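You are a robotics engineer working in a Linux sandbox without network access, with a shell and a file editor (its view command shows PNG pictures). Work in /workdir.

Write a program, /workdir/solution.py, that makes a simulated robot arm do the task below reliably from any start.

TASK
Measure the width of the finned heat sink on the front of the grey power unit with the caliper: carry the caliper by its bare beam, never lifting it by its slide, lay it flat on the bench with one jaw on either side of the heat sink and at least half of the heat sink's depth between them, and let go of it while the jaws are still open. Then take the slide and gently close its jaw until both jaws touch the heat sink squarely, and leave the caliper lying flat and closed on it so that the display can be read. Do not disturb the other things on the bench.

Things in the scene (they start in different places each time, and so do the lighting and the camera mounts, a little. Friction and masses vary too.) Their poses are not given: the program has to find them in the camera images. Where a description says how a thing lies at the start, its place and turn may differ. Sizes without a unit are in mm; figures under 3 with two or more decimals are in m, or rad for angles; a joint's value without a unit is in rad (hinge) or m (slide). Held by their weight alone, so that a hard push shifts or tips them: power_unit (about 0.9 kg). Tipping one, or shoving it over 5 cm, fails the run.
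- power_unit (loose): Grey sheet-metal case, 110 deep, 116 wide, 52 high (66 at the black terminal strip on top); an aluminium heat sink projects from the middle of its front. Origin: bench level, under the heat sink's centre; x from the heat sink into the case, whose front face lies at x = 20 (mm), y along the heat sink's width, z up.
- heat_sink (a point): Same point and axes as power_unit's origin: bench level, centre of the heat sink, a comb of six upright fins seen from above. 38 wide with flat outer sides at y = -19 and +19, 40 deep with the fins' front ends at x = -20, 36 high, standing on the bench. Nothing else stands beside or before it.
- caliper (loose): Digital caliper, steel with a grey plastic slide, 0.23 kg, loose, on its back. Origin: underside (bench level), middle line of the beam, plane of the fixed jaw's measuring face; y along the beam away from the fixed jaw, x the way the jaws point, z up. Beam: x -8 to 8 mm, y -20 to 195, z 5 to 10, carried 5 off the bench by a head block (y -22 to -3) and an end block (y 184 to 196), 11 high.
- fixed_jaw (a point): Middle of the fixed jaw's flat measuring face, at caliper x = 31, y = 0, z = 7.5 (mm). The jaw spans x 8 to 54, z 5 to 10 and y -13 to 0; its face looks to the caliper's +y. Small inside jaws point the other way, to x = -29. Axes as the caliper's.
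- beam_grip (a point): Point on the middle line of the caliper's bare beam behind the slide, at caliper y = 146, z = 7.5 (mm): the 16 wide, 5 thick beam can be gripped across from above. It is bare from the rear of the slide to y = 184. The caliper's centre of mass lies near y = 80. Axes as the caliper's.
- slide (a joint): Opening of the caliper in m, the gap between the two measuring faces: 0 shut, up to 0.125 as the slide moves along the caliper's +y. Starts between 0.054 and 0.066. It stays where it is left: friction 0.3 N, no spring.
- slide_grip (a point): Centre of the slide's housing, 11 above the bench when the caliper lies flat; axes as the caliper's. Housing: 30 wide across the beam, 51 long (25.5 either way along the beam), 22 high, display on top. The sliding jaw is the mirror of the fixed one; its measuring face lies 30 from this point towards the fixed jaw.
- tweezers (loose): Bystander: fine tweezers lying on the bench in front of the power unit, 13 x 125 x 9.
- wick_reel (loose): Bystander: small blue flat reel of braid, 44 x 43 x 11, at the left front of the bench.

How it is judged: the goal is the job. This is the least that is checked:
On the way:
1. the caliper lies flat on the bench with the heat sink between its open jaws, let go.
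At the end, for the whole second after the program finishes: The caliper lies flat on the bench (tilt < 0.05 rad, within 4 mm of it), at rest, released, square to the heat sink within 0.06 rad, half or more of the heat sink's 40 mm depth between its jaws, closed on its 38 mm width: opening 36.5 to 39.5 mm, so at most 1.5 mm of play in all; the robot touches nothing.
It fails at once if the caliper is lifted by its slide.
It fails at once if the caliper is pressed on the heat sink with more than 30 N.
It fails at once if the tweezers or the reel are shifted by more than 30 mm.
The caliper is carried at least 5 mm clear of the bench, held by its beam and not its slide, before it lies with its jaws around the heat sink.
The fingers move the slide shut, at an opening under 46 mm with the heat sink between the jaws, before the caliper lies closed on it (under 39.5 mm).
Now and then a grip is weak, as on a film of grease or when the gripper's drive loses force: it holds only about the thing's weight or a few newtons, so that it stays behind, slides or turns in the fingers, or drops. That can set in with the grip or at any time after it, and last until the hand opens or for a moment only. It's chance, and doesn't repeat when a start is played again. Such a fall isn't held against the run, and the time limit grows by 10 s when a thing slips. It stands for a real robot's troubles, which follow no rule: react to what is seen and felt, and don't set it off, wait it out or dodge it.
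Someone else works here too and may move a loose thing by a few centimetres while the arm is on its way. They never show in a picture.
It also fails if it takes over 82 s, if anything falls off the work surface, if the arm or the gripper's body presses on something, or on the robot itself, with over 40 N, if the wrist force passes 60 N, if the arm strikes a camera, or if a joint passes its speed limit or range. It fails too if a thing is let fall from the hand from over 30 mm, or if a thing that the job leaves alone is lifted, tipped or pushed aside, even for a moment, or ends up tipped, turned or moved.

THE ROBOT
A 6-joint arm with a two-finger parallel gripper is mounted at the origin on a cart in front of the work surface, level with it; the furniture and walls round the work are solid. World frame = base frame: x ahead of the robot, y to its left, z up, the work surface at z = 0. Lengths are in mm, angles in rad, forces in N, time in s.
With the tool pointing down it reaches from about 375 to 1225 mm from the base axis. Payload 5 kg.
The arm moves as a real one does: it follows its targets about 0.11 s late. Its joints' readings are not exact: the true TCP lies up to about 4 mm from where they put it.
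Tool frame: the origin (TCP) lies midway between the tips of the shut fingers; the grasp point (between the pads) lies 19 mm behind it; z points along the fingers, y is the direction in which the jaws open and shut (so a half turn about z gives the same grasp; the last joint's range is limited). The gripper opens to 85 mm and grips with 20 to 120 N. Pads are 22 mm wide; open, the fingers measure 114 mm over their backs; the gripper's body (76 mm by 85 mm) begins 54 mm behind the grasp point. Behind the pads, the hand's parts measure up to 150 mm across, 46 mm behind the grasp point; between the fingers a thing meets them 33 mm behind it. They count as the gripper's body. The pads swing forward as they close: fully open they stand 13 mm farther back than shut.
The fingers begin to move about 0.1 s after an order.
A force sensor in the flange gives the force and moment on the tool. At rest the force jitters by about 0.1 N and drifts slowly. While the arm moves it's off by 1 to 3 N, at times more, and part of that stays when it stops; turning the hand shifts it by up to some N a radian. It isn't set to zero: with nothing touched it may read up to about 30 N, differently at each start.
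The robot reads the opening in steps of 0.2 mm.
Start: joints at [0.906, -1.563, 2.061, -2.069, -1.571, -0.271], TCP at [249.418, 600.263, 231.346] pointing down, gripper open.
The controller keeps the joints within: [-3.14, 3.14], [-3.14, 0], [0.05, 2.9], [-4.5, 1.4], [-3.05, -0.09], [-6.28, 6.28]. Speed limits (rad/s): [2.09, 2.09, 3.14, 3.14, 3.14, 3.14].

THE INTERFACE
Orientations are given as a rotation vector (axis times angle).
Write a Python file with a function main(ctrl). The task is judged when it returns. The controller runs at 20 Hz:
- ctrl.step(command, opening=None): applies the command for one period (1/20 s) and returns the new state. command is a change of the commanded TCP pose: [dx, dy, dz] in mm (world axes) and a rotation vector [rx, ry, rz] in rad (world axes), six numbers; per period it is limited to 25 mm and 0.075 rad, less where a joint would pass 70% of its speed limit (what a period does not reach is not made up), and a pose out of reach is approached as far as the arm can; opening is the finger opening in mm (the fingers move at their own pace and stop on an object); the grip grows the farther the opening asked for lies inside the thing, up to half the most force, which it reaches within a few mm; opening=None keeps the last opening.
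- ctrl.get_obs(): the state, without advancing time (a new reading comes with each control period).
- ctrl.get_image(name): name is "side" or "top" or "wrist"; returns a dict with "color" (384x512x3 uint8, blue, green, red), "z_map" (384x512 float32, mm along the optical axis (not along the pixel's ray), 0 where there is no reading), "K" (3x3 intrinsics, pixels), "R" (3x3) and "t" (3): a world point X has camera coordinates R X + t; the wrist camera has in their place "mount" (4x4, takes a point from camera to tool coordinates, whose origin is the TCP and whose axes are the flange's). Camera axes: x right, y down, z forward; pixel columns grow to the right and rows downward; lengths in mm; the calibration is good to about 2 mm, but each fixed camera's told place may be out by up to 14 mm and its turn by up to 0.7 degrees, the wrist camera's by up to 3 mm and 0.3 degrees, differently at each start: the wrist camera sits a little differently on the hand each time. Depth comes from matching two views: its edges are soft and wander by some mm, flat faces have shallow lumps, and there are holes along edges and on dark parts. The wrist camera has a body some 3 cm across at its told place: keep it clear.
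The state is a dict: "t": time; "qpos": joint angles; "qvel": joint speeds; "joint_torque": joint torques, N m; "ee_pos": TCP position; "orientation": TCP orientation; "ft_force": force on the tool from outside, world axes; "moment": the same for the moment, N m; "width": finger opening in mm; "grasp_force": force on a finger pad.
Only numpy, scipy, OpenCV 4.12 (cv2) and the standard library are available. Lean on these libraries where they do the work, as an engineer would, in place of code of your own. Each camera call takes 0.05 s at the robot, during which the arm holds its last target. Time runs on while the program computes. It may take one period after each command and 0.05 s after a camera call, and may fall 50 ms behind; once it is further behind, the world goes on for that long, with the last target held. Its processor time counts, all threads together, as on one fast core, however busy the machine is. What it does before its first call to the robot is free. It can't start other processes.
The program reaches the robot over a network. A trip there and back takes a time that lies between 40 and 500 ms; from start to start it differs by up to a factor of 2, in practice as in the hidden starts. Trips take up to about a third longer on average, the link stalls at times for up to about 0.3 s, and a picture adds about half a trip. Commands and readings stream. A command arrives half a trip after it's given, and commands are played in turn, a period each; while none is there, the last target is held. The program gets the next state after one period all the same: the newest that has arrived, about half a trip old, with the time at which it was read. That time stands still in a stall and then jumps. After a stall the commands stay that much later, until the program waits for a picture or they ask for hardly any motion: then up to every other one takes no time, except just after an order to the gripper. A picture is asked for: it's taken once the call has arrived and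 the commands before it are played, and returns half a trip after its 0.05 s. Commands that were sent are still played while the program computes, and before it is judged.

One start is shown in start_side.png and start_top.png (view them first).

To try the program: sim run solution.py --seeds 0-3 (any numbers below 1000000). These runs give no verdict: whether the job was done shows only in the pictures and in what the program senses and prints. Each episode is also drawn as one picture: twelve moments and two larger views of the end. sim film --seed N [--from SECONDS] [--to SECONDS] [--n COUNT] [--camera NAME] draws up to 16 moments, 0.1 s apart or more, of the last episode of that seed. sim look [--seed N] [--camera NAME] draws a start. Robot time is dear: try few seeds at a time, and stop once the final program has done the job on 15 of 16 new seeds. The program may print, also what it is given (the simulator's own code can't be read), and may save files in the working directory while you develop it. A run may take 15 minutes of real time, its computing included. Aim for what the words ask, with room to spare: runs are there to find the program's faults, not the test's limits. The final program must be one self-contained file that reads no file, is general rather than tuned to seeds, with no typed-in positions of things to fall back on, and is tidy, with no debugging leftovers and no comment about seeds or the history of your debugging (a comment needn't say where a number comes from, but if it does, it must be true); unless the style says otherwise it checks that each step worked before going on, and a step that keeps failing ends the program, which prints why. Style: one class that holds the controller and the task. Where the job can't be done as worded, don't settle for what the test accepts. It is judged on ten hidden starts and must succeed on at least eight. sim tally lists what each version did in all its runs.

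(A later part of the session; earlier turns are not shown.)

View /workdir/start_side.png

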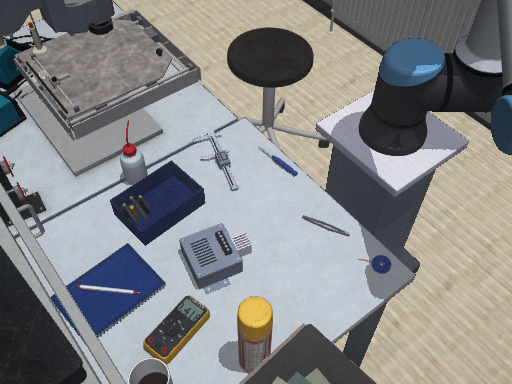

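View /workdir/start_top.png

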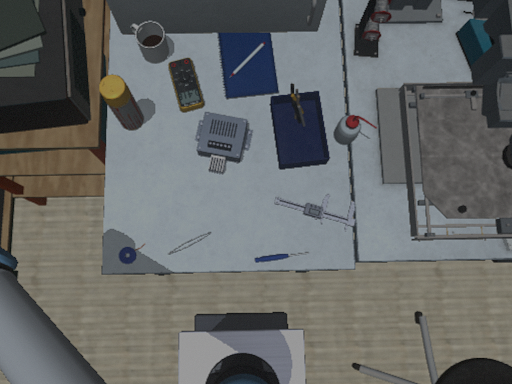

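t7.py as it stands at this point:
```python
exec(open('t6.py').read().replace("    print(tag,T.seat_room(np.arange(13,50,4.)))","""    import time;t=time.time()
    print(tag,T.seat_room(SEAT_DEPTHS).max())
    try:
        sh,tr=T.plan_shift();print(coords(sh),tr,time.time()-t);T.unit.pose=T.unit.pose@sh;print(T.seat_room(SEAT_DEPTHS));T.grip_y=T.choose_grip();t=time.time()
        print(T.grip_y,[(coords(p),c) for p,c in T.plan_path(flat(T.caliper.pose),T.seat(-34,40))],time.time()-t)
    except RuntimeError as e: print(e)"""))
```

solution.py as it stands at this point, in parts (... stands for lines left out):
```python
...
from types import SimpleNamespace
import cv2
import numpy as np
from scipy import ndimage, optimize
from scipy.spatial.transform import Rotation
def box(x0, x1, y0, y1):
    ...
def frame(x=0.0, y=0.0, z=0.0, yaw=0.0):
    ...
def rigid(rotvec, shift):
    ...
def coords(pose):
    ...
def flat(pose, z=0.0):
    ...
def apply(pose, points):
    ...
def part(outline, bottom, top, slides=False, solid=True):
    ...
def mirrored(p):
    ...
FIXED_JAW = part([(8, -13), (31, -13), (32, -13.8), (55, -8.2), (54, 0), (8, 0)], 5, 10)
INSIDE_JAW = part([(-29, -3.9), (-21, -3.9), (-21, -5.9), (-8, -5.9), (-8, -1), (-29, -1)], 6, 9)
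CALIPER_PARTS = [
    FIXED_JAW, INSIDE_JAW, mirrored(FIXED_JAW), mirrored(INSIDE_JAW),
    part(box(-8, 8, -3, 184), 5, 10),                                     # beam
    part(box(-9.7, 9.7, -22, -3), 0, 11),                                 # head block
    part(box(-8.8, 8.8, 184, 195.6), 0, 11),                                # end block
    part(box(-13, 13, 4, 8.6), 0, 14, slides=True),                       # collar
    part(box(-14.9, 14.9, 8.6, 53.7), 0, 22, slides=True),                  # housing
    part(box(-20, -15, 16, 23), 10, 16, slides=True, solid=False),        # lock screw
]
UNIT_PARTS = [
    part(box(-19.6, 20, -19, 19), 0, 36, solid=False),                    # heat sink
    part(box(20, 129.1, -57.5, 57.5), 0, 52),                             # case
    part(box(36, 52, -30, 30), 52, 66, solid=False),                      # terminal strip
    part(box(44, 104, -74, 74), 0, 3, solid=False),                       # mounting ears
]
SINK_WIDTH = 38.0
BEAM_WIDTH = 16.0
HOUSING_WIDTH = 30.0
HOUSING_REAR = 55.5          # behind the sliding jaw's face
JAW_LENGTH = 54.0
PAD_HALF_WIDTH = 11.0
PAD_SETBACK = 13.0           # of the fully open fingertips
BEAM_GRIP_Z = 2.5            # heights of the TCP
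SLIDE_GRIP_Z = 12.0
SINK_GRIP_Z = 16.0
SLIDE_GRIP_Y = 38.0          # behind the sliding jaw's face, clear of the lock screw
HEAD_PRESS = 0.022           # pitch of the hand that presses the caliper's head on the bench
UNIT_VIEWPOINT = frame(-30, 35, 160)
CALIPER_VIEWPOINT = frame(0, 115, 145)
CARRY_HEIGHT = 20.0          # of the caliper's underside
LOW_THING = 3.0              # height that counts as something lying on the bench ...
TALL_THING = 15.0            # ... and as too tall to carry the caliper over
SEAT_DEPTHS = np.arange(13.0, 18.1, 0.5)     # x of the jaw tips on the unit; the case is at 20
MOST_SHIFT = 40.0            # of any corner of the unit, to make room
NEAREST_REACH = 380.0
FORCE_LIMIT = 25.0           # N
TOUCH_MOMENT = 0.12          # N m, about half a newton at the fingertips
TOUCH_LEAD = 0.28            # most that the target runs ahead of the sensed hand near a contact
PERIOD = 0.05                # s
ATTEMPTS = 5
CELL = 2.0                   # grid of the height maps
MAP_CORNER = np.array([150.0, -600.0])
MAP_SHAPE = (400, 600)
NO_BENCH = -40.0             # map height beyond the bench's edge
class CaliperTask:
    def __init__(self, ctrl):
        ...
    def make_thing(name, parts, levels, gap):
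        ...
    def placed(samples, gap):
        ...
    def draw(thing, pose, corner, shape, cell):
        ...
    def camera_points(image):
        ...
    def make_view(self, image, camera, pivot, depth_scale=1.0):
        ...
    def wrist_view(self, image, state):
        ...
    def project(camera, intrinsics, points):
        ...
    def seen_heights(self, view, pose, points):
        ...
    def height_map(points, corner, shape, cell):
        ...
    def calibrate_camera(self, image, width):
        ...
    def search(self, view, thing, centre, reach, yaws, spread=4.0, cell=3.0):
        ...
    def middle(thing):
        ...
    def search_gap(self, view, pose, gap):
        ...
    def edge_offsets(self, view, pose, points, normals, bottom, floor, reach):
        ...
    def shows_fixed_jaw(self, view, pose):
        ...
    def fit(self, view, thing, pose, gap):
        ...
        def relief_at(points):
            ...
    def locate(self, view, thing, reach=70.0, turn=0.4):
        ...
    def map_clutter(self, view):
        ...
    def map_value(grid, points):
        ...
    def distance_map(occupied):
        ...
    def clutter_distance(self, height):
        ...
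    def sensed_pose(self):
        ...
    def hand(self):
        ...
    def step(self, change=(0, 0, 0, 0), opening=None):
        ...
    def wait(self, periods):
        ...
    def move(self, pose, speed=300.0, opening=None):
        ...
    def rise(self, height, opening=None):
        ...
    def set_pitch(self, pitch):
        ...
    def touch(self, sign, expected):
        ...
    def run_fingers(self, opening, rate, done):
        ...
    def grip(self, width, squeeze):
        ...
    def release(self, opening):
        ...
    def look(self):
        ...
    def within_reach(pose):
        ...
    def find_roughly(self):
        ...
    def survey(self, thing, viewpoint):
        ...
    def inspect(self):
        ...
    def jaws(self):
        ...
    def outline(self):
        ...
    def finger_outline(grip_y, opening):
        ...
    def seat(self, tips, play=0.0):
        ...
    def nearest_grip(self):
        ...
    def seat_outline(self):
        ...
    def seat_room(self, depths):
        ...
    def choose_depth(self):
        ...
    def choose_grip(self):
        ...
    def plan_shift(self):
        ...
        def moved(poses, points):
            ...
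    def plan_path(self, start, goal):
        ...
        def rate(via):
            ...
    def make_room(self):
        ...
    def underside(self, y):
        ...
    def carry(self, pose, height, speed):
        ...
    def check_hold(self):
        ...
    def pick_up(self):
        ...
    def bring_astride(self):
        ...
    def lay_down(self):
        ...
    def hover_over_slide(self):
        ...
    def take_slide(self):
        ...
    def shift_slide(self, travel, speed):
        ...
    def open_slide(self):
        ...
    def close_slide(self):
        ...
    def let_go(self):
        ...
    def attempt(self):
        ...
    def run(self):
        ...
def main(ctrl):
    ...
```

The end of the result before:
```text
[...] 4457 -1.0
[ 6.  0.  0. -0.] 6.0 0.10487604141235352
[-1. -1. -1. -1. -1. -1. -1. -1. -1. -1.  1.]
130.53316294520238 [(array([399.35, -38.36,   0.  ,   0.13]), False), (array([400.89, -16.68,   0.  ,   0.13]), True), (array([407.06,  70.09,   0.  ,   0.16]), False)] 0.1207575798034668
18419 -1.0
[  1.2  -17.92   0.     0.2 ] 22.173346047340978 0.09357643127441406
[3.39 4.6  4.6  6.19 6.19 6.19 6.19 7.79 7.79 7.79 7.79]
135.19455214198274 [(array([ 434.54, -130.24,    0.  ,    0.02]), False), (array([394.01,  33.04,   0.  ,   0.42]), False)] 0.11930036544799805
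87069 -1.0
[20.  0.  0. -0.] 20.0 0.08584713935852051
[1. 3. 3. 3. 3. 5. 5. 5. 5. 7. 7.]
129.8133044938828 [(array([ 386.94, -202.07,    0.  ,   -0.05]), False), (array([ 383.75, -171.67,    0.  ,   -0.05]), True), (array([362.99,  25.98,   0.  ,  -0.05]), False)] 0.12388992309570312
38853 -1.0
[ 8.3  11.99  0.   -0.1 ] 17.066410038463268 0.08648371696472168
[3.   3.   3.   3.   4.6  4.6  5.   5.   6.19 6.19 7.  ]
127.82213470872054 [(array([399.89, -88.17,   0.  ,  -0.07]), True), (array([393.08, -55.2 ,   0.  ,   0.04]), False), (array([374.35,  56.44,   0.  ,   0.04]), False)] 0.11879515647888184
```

```bash
cd /workdir; sed -i 's/^CARRY_HEIGHT = 20.0 /CARRY_HEIGHT = 25.0 /; s/^TALL_THING = 15.0 /TALL_THING = 18.5 /' solution.py; OMP_NUM_THREADS=1 python3 t7.py 97903:3; cat solution.py tail.py > dev.py; sim run dev.py --seeds 1,12,41,44 > o.txt; cut -c1-170 o.txt
```

```text
97903 -1.0
[10.07 21.    0.   -0.05] 24.50395234976291 0.09627127647399902
[3.39 3.39 4.6  4.6  4.6  4.6  6.19 6.19 6.19 6.19 7.39]
137.89088350558632 [(array([ 371.32, -113.88,    0.  ,   -0.67]), True), (array([264.91,  14.39,   0.  ,  -0.67]), False), (array([331.3 , 168.39,   0.  ,  -0.29]), False)] 0.12065315246582031
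seed 1: ran (51.32 s, 1.46 s of it while the program computed)
  peaks (forces smoothed over 0.04 s; joint_speed as a share of its limit): {'wrist_N': 14.03, 'joint_speed': 0.4}
  printed:
    t5.8 im1 survey      powe [439.021 221.659  -0.      0.221] bz1.12
    t8.3 im2 survey      cali [ 423.22  -160.171    0.068   -0.29 ] s60.70 tilt[ 0.001 -0.001] w85.5 g0
    t12.0 im3 survey      powe [438.886 221.688  -0.      0.225] bz1.55
      shift [12.075  2.999  0.    -0.05 ] 15.790350745226492
    something lies where the caliper must go: sliding the unit 16 mm
    t13.7 im4 make_room   powe [439.527 222.047  -0.001   0.222] bz1.09
    t20.6 im5 survey      powe [449.319 226.593  -0.      0.172] bz1.42
      grip 133.2 room [1.    5.394]
    t23.3 im6 pick_up     cali [ 423.024 -159.722    0.182   -0.291] s60.70 tilt[-0.005 -0.001] w26.0 g0
    t26.5 im7 pick_up     cali [ 423.046 -159.593   22.738   -0.291] s60.70 tilt[-0.003  0.013] w13.8 g59
      path [([443.5, -96.0, 0.0, -0.1], False), ([415.1, 3.9, 0.0, 0.0], True), ([372.4, 155.2, 0.0, 0.2], False)]
    t29.0 im8 bring_astri cali [415.187   4.017  23.345   0.034] s60.70 tilt[-0.005  0.012] w13.8 g59
    t31.2 im9 bring_astri cali [372.531 155.084  23.445   0.173] s60.70 tilt[-0.005  0.012] w13.8 g59
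    t31.2 im9 bring_astri powe [449.167 227.36   -0.      0.176] bz0.89 fix38.93 sl-16.23 tips-34.1 turn-0.0037
    t34.0 im10 lay_down    cali [416.568 198.723   1.858   0.175] s60.70 tilt[-0.003  0.011] w13.8 g59
    t34.0 im10 attempt     powe [449.308 227.458  -0.      0.175] bz0.89 fix3.67 sl19.03 tips16.8 turn0.0002
      touch 1 expected 3.67 got 3.94 in 2.8s
    t39.8 im11 inspect     cali [415.808 202.084   0.085   0.174] s60.53 tilt[-0.001 -0.001] w42.0 g0
    t39.8 im11 inspect     powe [449.193 226.979  -0.      0.17 ] bz1.13 fix-0.28 sl22.81 tips16.9 turn0.0040
    t43.9 im12 inspect     cali [415.986 202.188  -0.02    0.171] s40.86 tilt[-0.002  0.001] w28.9 g39
    t43.9 im12 inspect     powe [449.18  227.093  -0.      0.167] bz0.85 fix-0.10 sl2.96 tips17.1 turn0.0040
      touch -1 expected 2.96 got 3.07 in 2.2s
    t48.6 im13 inspect     cali [416.121 202.104   0.077   0.176] s37.87 tilt[-0.004 -0.001] w40.0 g0
    t48.6 im13 inspect     powe [449.312 227.089  -0.      0.167] bz1.02 fix-0.24 sl0.11 tips17.1 turn0.0090
    the caliper is closed on the heat sink; opening 37.9 mm
    mount [1.503 1.355 1.4  ] tag 17963
seed 12: ran (54.28 s, 1.42 s of it while the program computed)
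  peaks (forces smoothed over 0.04 s; joint_speed as a share of its limit): {'wrist_N': 15.09, 'joint_speed': 0.4}
  printed:
    t6.1 im1 survey      powe [471.844 250.37   -0.001  -0.168] bz1.33
    t9.2 im2 survey      cali [ 459.828 -223.738    0.074   -0.373] s65.08 tilt[-0.003  0.001] w85.5 g0
    t12.4 im3 survey      powe [472.073 250.875  -0.     -0.169] bz0.92
      shift [16.  0.  0. -0.] 16.0
    something lies where the caliper must go: sliding the unit 16 mm
    t14.0 im4 make_room   powe [472.128 250.471  -0.     -0.166] bz0.69
    t21.0 im5 survey      powe [487.381 247.856   0.     -0.173] bz0.87
      grip 137.6 room [1.    6.194]
    t24.4 im6 pick_up     cali [ 459.87  -223.607    0.292   -0.371] s65.08 tilt[-0.008 -0.001] w26.0 g0
    t27.6 im7 pick_up     cali [ 459.761 -223.298   22.263   -0.373] s65.08 tilt[-0.004  0.016] w13.8 g59
      path [([416.7, -62.0, 0.0, -0.3], True), ([367.7, 123.2, 0.0, -0.2], False), ([390.1, 202.3, 0.0, -0.2], False)]
    t30.2 im8 bring_astri cali [416.713 -61.976  22.881  -0.28 ] s65.08 tilt[-0.004  0.017] w13.8 g59
    t33.7 im9 bring_astri cali [390.165 202.218  22.906  -0.172] s65.08 tilt[-0.005  0.014] w13.8 g59
    t33.7 im9 bring_astri powe [486.882 248.287   0.     -0.17 ] bz0.63 fix42.97 sl-15.89 tips-33.5 turn-0.0020
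    t36.6 im10 lay_down    cali [445.936 232.514   1.613  -0.171] s65.08 tilt[-0.008  0.015] w13.8 g59
    t36.6 im10 attempt     powe [486.826 248.315   0.     -0.165] bz0.70 fix3.62 sl23.46 tips16.3 turn-0.0060
      touch 1 expected 3.62 got 3.84 in 2.8s
    t42.4 im11 inspect     cali [446.722 235.92   -0.045  -0.172] s65.08 tilt[-0.004  0.001] w42.0 g0
    t42.4 im11 inspect     powe [486.857 248.087   0.     -0.168] bz0.71 fix-0.12 sl27.19 tips16.5 turn-0.0042
    t46.8 im12 inspect     cali [446.903 236.044  -0.073  -0.176] s40.72 tilt[0.    0.003] w28.9 g40
    t46.8 im12 inspect     powe [486.722 248.139   0.     -0.177] bz0.58 fix-0.10 sl2.82 tips16.9 turn0.0005
      touch -1 expected 2.82 got 2.83 in 2.3s
    t51.6 im13 inspect     cali [447.083 235.697   0.124  -0.169] s38.04 tilt[-0.004 -0.001] w40.0 g0
    t51.6 im13 inspect     powe [486.665 247.979   0.     -0.175] bz0.71 fix-0.26 sl0.30 tips17.2 turn0.0061
    the caliper is closed on the heat sink; opening 38.0 mm
    mount [-0.42  -0.412  2.9  ] tag 93816
seed 41: ran (59.21 s, 2.32 s of it while the program computed)
  peaks (forces smoothed over 0.04 s; joint_speed as a share of its limit): {'wrist_N': 15.17, 'joint_speed': 0.4}; upsets: ['caliper was moved 15 mm at 7.1 s']
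  printed:
    t6.0 im1 survey      powe [478.72  140.835  -0.      0.156] bz1.40
    t8.1 im2 survey      cali [ 437.799 -193.46     0.115    0.102] s58.36 tilt[-0.004 -0.   ] w85.5 g0
    t11.2 im3 survey      powe [479.493 140.043  -0.      0.159] bz1.53
    attempt 1 failed: there is no room for the caliper, and none to shift the unit to
    t14.8 im4 survey      powe [478.632 140.998  -0.      0.154] bz1.06
    t17.1 im5 survey      cali [ 437.95  -193.12     0.051    0.102] s58.12 tilt[-0.002  0.   ] w85.5 g0
    t20.2 im6 survey      powe [479.479 140.081  -0.      0.157] bz1.41
    attempt 2 failed: there is no room for the caliper, and none to shift the unit to
    t23.6 im7 survey      powe [478.584 140.779  -0.001   0.155] bz1.38
    t25.9 im8 survey      cali [ 438.176 -193.145    0.115    0.103] s58.00 tilt[-0.001 -0.001] w85.5 g0
    t29.2 im9 survey      powe [479.32  139.901  -0.001   0.159] bz1.59
    attempt 3 failed: there is no room for the caliper, and none to shift the unit to
    t32.7 im10 survey      powe [478.533 140.725  -0.001   0.157] bz1.51
    t35.0 im11 survey      cali [ 438.133 -193.268   -0.001    0.105] s58.08 tilt[-0.003  0.   ] w85.5 g0
    t38.1 im12 survey      powe [479.355 140.335  -0.001   0.155] bz1.62
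    attempt 4 failed: there is no room for the caliper, and none to shift the unit to
    t41.6 im13 survey      powe [478.617 140.969  -0.001   0.155] bz1.22
    t43.9 im14 survey      cali [ 438.003 -193.071    0.075    0.102] s58.00 tilt[-0.003 -0.001] w85.5 g0
    t47.0 im15 survey      powe [479.369 140.133  -0.      0.158] bz0.86
      shift [ 2.075 32.999  0.    -0.05 ] 34.080382630788975
    something lies where the caliper must go: sliding the unit 34 mm
    t48.7 im16 make_room   powe [479.888 140.4    -0.      0.16 ] bz0.74
    t57.0 im17 survey      powe [475.499 172.853   0.      0.105] bz0.86
    attempt 5 failed: there is no room for the caliper in front of the heat sink
    giving up after 5 attempts
    mount [-1.129 -0.417  3.   ] tag 4457
seed 44: ran (49.97 s, 1.48 s of it while the program computed)
  peaks (forces smoothed over 0.04 s; joint_speed as a share of its limit): {'wrist_N': 13.1, 'joint_speed': 0.39}
  printed:
    t5.8 im1 survey      powe [444.543 139.453  -0.      0.228] bz1.14
    t7.9 im2 survey      cali [ 466.539 -142.441    0.069   -0.383] s62.16 tilt[-0.001 -0.001] w85.5 g0
    t11.7 im3 survey      powe [444.655 138.74   -0.001   0.23 ] bz1.83
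      shift [  1.196 -17.92    0.      0.2  ] 22.173346047340978
    something lies where the caliper must go: sliding the unit 22 mm
    t13.3 im4 make_room   powe [445.288 139.121  -0.001   0.229] bz1.23
    t20.7 im5 survey      powe [448.665 121.709  -0.      0.427] bz1.69
      grip 134.7 room [3.    9.394]
    t23.1 im6 pick_up     cali [ 466.677 -142.84     0.259   -0.381] s62.16 tilt[-0.006 -0.002] w26.0 g0
    t26.2 im7 pick_up     cali [ 466.472 -142.575   22.391   -0.381] s62.16 tilt[-0.     0.015] w13.8 g59
      path [([434.3, -130.2, 0.0, 0.0], False), ([392.8, 31.9, 0.0, 0.4], False)]
    t29.6 im8 bring_astri cali [392.823  32.049  22.877   0.428] s62.16 tilt[-0.004  0.017] w13.8 g59
    t29.6 im8 bring_astri powe [449.341 121.659  -0.      0.43 ] bz0.98 fix39.12 sl-14.96 tips-34.7 turn-0.0020
    t32.4 im9 lay_down    cali [425.618  85.974   2.129   0.431] s62.16 tilt[-0.004  0.016] w13.8 g59
    t32.4 im9 attempt     powe [449.375 121.968  -0.      0.431] bz0.85 fix3.91 sl20.25 tips17.4 turn-0.0004
      touch 1 expected 3.91 got 4.15 in 2.9s
    t38.4 im10 inspect     cali [423.688  89.461   0.05    0.428] s62.24 tilt[-0.003 -0.   ] w42.0 g0
    t38.4 im10 inspect     powe [449.279 121.811  -0.      0.431] bz1.15 fix-0.19 sl24.43 tips17.3 turn-0.0028
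    t42.6 im11 inspect     cali [424.017  89.263   0.144   0.429] s40.56 tilt[-0.003 -0.001] w28.9 g39
    t42.6 im11 inspect     powe [449.411 121.551  -0.      0.425] bz0.86 fix-0.20 sl2.76 tips17.6 turn0.0035
      touch -1 expected 2.76 got 2.78 in 2.2s
    t47.3 im12 inspect     cali [423.606  89.189   0.052   0.428] s38.02 tilt[-0.003  0.   ] w40.0 g0
    t47.3 im12 inspect     powe [449.348 121.509  -0.001   0.426] bz1.13 fix-0.28 sl0.30 tips17.2 turn0.0017
    the caliper is closed on the heat sink; opening 38.0 mm
    mount [0.347 1.379 3.   ] tag 18419
seed 1 drawn, picture: /workdir/pics/film_22_1.png
seed 12 drawn, picture: /workdir/pics/film_22_12.png
seed 41 drawn, picture: /workdir/pics/film_22_41.png
seed 44 drawn, picture: /workdir/pics/film_22_44.png
4 run
```

```bash
cd /workdir; cat solution.py tail.py > dev.py; cat >> dev.py <<'E'
def run(s):
    CaliperTask.run(s)
    if s.state['t']>45: return
    p=[n for n in s.ctrl.notes if n[1]=='caliper' and n[4]][0][4][0]@frame(y=130)
    s.move(flat(p,36),opening=16);s.look();s.move(flat(p,3.5),40);s.wait(14);f=s.state['ft_force'][2]
    for i in range(200):
        s.step((0,0,-np.clip(.3-(s.state['ee_pos'][2]-s.target[2]),0,.1),0))
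        if s.state['ft_force'][2]-f>2:break
    print('BENCH TOUCH at',s.state['ee_pos'][2]-s.bench_z);s.rise(40)
Dev.run=run
E
sim run dev.py --seeds 100-105 > o.txt; cut -c1-220 o.txt | grep -v -E 'survey +powe|path|bring_astri cali|lay_down|picture'
```

```text
seed 100: ran (52.91 s, 1.44 s of it while the program computed)
  peaks (forces smoothed over 0.04 s; joint_speed as a share of its limit): {'wrist_N': 14.47, 'joint_speed': 0.4}
  printed:
    t8.8 im2 survey      cali [ 398.082 -251.056    0.045   -0.437] s61.99 tilt[-0.004  0.   ] w85.5 g0
      shift [10.  0.  0. -0.] 10.0
    something lies where the caliper must go: sliding the unit 10 mm
    t13.7 im4 make_room   powe [470.812 113.052  -0.001  -0.236] bz1.39
      grip 134.5 room [1.    5.394]
    t23.2 im6 pick_up     cali [ 398.587 -250.735    0.203   -0.435] s61.99 tilt[-0.002 -0.001] w26.0 g0
    t26.4 im7 pick_up     cali [ 398.374 -250.411   22.022   -0.436] s61.99 tilt[-0.003  0.018] w13.5 g59
    t31.4 im9 bring_astri powe [478.686 110.811  -0.     -0.236] bz1.20 fix40.46 sl-16.47 tips-34.1 turn-0.0016
    t34.3 im10 attempt     powe [478.867 111.188  -0.     -0.237] bz1.20 fix4.01 sl19.99 tips17.3 turn-0.0007
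      touch 1 expected 4.01 got 4.53 in 3.4s
    t40.8 im11 inspect     cali [438.699 101.207   0.081  -0.238] s62.26 tilt[-0.003 -0.   ] w42.0 g0
    t40.8 im11 inspect     powe [478.667 110.658  -0.     -0.239] bz1.37 fix-0.38 sl24.64 tips17.4 turn0.0003
    t45.1 im12 inspect     cali [438.803 101.369  -0.028  -0.24 ] s40.34 tilt[-0.006  0.001] w28.9 g39
    t45.1 im12 inspect     powe [478.809 110.815  -0.     -0.244] bz1.16 fix-0.32 sl2.66 tips17.5 turn0.0045
      touch -1 expected 2.66 got 2.92 in 2.6s
    t50.2 im13 inspect     cali [438.499 101.012   0.067  -0.238] s37.89 tilt[-0.006  0.   ] w40.0 g0
    t50.2 im13 inspect     powe [478.681 110.662  -0.001  -0.24 ] bz1.36 fix-0.15 sl0.05 tips17.3 turn0.0020
    the caliper is closed on the heat sink; opening 37.9 mm
    mount [ 2.209 -0.279  1.   ] tag 15368
seed 101: ran (43.55 s, 1.26 s of it while the program computed)
  peaks (forces smoothed over 0.04 s; joint_speed as a share of its limit): {'wrist_N': 16.68, 'joint_speed': 0.32}
  printed:
    t7.3 im2 survey      cali [454.91  -91.108   0.011   0.06 ] s65.42 tilt[-0.002  0.   ] w85.5 g0
      grip 137.9 room [45. 49.]
    t8.8 im3 pick_up     cali [455.246 -90.765   0.18    0.06 ] s65.42 tilt[-0.004 -0.001] w26.0 g0
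    t12.0 im4 pick_up     cali [455.197 -90.649  22.394   0.061] s65.42 tilt[-0.001  0.015] w13.5 g59
    t14.8 im6 bring_astri powe [517.494 100.206  -0.      0.043] bz1.16 fix43.86 sl-16.45 tips-33.7 turn0.0018
    t17.6 im7 attempt     powe [517.856 100.561  -0.      0.048] bz1.12 fix3.96 sl23.45 tips12.4 turn-0.0066
      touch 1 expected 3.98 got 4.38 in 2.8s
    t23.2 im8 inspect     cali [477.21   79.766  -0.008   0.043] s65.55 tilt[-0.003  0.001] w42.0 g0
    t23.2 im8 inspect     powe [517.654 100.164  -0.      0.04 ] bz1.36 fix-0.33 sl27.88 tips12.8 turn0.0027
    t27.6 im9 inspect     cali [477.347  79.663  -0.038   0.042] s40.68 tilt[-0.003  0.001] w28.9 g39
    t27.6 im9 inspect     powe [517.504 100.003  -0.      0.038] bz1.10 fix-0.33 sl3.01 tips13.1 turn0.0039
      touch -1 expected 3.01 got 3.12 in 2.2s
    t32.1 im10 inspect     cali [477.288  79.399   0.071   0.045] s37.73 tilt[-0.002  0.   ] w40.0 g0
    t32.1 im10 inspect     powe [517.563  99.925  -0.001   0.038] bz1.40 fix-0.29 sl0.03 tips13.0 turn0.0072
    the caliper is closed on the heat sink; opening 37.7 mm
    BENCH TOUCH at 0.279848855455924
    mount [ 1.513 -0.68   1.9  ] tag 19695
seed 102: ran (50.68 s, 1.46 s of it while the program computed)
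  peaks (forces smoothed over 0.04 s; joint_speed as a share of its limit): {'wrist_N': 14.63, 'joint_speed': 0.4}; upsets: ['caliper was moved 26 mm at 8.0 s']
  printed:
    t8.7 im2 survey      cali [ 435.407 -232.138    0.042    0.002] s65.86 tilt[-0.009  0.   ] w85.5 g0
      shift [12.  6.  0. -0.] 13.416407864998739
    something lies where the caliper must go: sliding the unit 13 mm
    t13.1 im4 make_room   powe [482.988 181.665  -0.001  -0.105] bz1.37
      grip 138.4 room [3.    7.788]
    t22.7 im6 pick_up     cali [ 436.227 -231.748    0.186    0.007] s65.86 tilt[-0.    -0.001] w26.0 g0
    t25.7 im7 pick_up     cali [ 436.002 -231.615   22.644    0.008] s65.86 tilt[-0.004  0.013] w13.8 g59
    t31.2 im9 bring_astri powe [494.815 186.353  -0.     -0.1  ] bz1.16 fix44.35 sl-16.49 tips-34.6 turn-0.0039
    t34.0 im10 attempt     powe [495.144 186.214  -0.     -0.095] bz1.18 fix3.45 sl24.40 tips17.1 turn-0.0046
      touch 1 expected 3.45 got 3.89 in 2.6s
    t39.4 im11 inspect     cali [456.413 170.959   0.004  -0.102] s65.70 tilt[-0.001  0.001] w42.0 g0
    t39.4 im11 inspect     powe [494.736 185.897  -0.     -0.106] bz1.44 fix-0.25 sl27.96 tips17.5 turn0.0044
    t43.7 im12 inspect     cali [456.508 171.03    0.06   -0.104] s40.85 tilt[-0.003  0.001] w28.9 g39
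    t43.7 im12 inspect     powe [494.883 185.843  -0.001  -0.113] bz1.12 fix-0.30 sl3.14 tips17.6 turn0.0096
      touch -1 expected 3.14 got 3.30 in 2.0s
    t48.0 im13 inspect     cali [456.473 170.631   0.032  -0.101] s38.01 tilt[0.002 0.   ] w40.0 g0
    t48.0 im13 inspect     powe [494.832 185.835  -0.001  -0.11 ] bz1.36 fix-0.01 sl0.03 tips17.5 turn0.0087
    the caliper is closed on the heat sink; opening 38.0 mm
    mount [-0.828 -0.042 -1.8  ] tag 41785
seed 103: ran (48.12 s, 1.45 s of it while the program computed)
  peaks (forces smoothed over 0.04 s; joint_speed as a share of its limit): {'wrist_N': 13.28, 'joint_speed': 0.34}; upsets: ['caliper was moved 18 mm at 6.7 s']
  printed:
    t7.5 im2 survey      cali  NO FIT
    t8.9 im3 survey      cali [ 440.07  -300.236   -0.05    -0.259] s62.97 tilt[0.003 0.   ] w85.5 g0
    t10.4 im4 survey      cali [ 440.584 -300.517   -0.02    -0.258] s62.85 tilt[-0.     0.001] w85.5 g0
      grip 135.4 room [17.394 22.575]
    t12.0 im5 pick_up     cali [ 440.605 -300.634    0.117   -0.258] s62.85 tilt[ 0.001 -0.   ] w26.0 g0
    t15.1 im6 pick_up     cali [ 440.405 -300.456   22.896   -0.257] s62.85 tilt[-0.004  0.011] w13.8 g59
    t19.3 im8 bring_astri powe [517.498 -11.134  -0.      0.174] bz0.87 fix40.31 sl-15.45 tips-34.3 turn-0.0025
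    t22.0 im9 attempt     powe [517.609 -10.764  -0.      0.173] bz0.79 fix3.92 sl20.93 tips12.9 turn0.0005
      touch 1 expected 3.92 got 3.69 in 2.1s
    t27.1 im10 inspect     cali [480.258 -36.726   0.109   0.173] s62.34 tilt[-0.002 -0.   ] w42.0 g0
    t27.1 im10 inspect     powe [517.517 -10.947  -0.      0.169] bz1.08 fix0.00 sl24.34 tips13.0 turn0.0038
    t31.4 im11 inspect     cali [480.271 -36.7    -0.027   0.172] s40.81 tilt[-0.002  0.002] w28.9 g39
    t31.4 im11 inspect     powe [517.685 -11.169  -0.001   0.167] bz0.78 fix-0.23 sl3.04 tips12.9 turn0.0052
      touch -1 expected 3.04 got 3.17 in 2.3s
    t36.0 im12 inspect     cali [480.109 -36.864   0.096   0.173] s37.76 tilt[0.001 0.   ] w40.0 g0
    t36.0 im12 inspect     powe [517.669 -11.271  -0.001   0.168] bz1.05 fix-0.22 sl-0.02 tips12.7 turn0.0048
    the caliper is closed on the heat sink; opening 37.8 mm
    BENCH TOUCH at 0.6096394271082031
    mount [ 1.386 -1.745  1.   ] tag 10570
seed 104: ran (53.31 s, 1.17 s of it while the program computed)
  peaks (forces smoothed over 0.04 s; joint_speed as a share of its limit): {'wrist_N': 11.9, 'joint_speed': 0.29}
  printed:
    t9.0 im2 survey      cali [ 454.277 -120.094   -0.033   -0.25 ] s61.67 tilt[-0.004  0.001] w85.5 g0
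      grip 134.2 room [72.15  66.969]
    t10.7 im3 pick_up     cali [ 454.741 -119.42     0.11    -0.251] s61.67 tilt[-0.004 -0.001] w26.0 g0
    t14.0 im4 pick_up     cali [ 454.541 -119.15    22.683   -0.252] s61.67 tilt[-0.003  0.012] w13.5 g59
    t17.8 im5 bring_astri powe [550.392 202.298  -0.001  -0.191] bz1.95 fix40.07 sl-16.41 tips-33.9 turn0.0008
    t20.8 im6 attempt     powe [550.568 202.509  -0.001  -0.192] bz1.95 fix3.72 sl19.95 tips13.0 turn0.0018
      touch 1 expected 3.72 got 4.17 in 3.7s
    t27.7 im7 inspect     cali [506.346 191.914   0.012  -0.194] s61.41 tilt[-0. -0.] w42.0 g0
    t27.7 im7 inspect     powe [550.576 202.096  -0.001  -0.198] bz2.22 fix-0.45 sl23.87 tips12.6 turn0.0041
    t32.2 im8 inspect     cali [506.442 191.726   0.023  -0.196] s40.62 tilt[-0.003 -0.001] w28.9 g38
    t32.2 im8 inspect     powe [550.519 202.08   -0.001  -0.199] bz1.88 fix-0.27 sl2.89 tips12.9 turn0.0033
      touch -1 expected 2.89 got 3.22 in 3.1s
    t38.0 im9 inspect     cali [506.349 191.559   0.045  -0.192] s37.69 tilt[-0.004 -0.001] w40.0 g0
    t38.0 im9 inspect     powe [550.556 201.775  -0.002  -0.201] bz2.20 fix-0.52 sl0.20 tips12.8 turn0.0093
    the caliper is closed on the heat sink; opening 37.7 mm
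    BENCH TOUCH at -0.33182666621021206
    mount [1.627 0.339 1.4  ] tag 21073
seed 105: ran (43.09 s, 1.21 s of it while the program computed)
  peaks (forces smoothed over 0.04 s; joint_speed as a share of its limit): {'wrist_N': 17.5, 'joint_speed': 0.3}; upsets: ['caliper was moved 29 mm at 7.9 s']
  printed:
    t8.4 im2 survey      cali [ 434.53  -208.287    0.101   -0.088] s61.72 tilt[-0.002 -0.001] w85.5 g0
      grip 134.2 room [90.907 86.907]
    t9.9 im3 pick_up     cali [ 434.874 -208.182    0.118   -0.088] s61.72 tilt[-0.     0.001] w26.0 g0
    t13.1 im4 pick_up     cali [ 435.068 -208.041   22.573   -0.086] s61.72 tilt[-0.007  0.014] w13.8 g59
    t16.8 im5 bring_astri powe [572.183 161.715  -0.      0.003] bz0.46 fix40.12 sl-16.40 tips-33.9 turn-0.0008
    t19.5 im6 attempt     powe [572.176 161.871  -0.      0.004] bz0.56 fix3.71 sl20.01 tips13.0 turn-0.0006
      touch 1 expected 3.71 got 3.50 in 1.8s
    t24.2 im7 inspect     cali [530.892 142.334   0.01    0.002] s61.58 tilt[-0.003  0.001] w42.0 g0
    t24.2 im7 inspect     powe [572.223 161.461  -0.      0.001] bz0.61 fix0.04 sl23.53 tips12.7 turn0.0014
    t28.2 im8 inspect     cali [531.162 142.51    0.045   0.001] s41.06 tilt[-0.003  0.001] w28.9 g40
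    t28.2 im8 inspect     powe [571.988 161.423  -0.     -0.004] bz0.48 fix-0.10 sl3.15 tips13.3 turn0.0049
      touch -1 expected 3.15 got 3.13 in 2.0s
    t32.3 im9 inspect     cali [531.221 142.378   0.114   0.005] s37.92 tilt[-0.003 -0.   ] w40.0 g0
    t32.3 im9 inspect     powe [572.069 161.302  -0.     -0.004] bz0.56 fix-0.25 sl0.17 tips13.3 turn0.0088
    the caliper is closed on the heat sink; opening 37.9 mm
    BENCH TOUCH at 1.1482064996019599
    mount [ 0.051 -3.221  1.6  ] tag 52567
6 run
```

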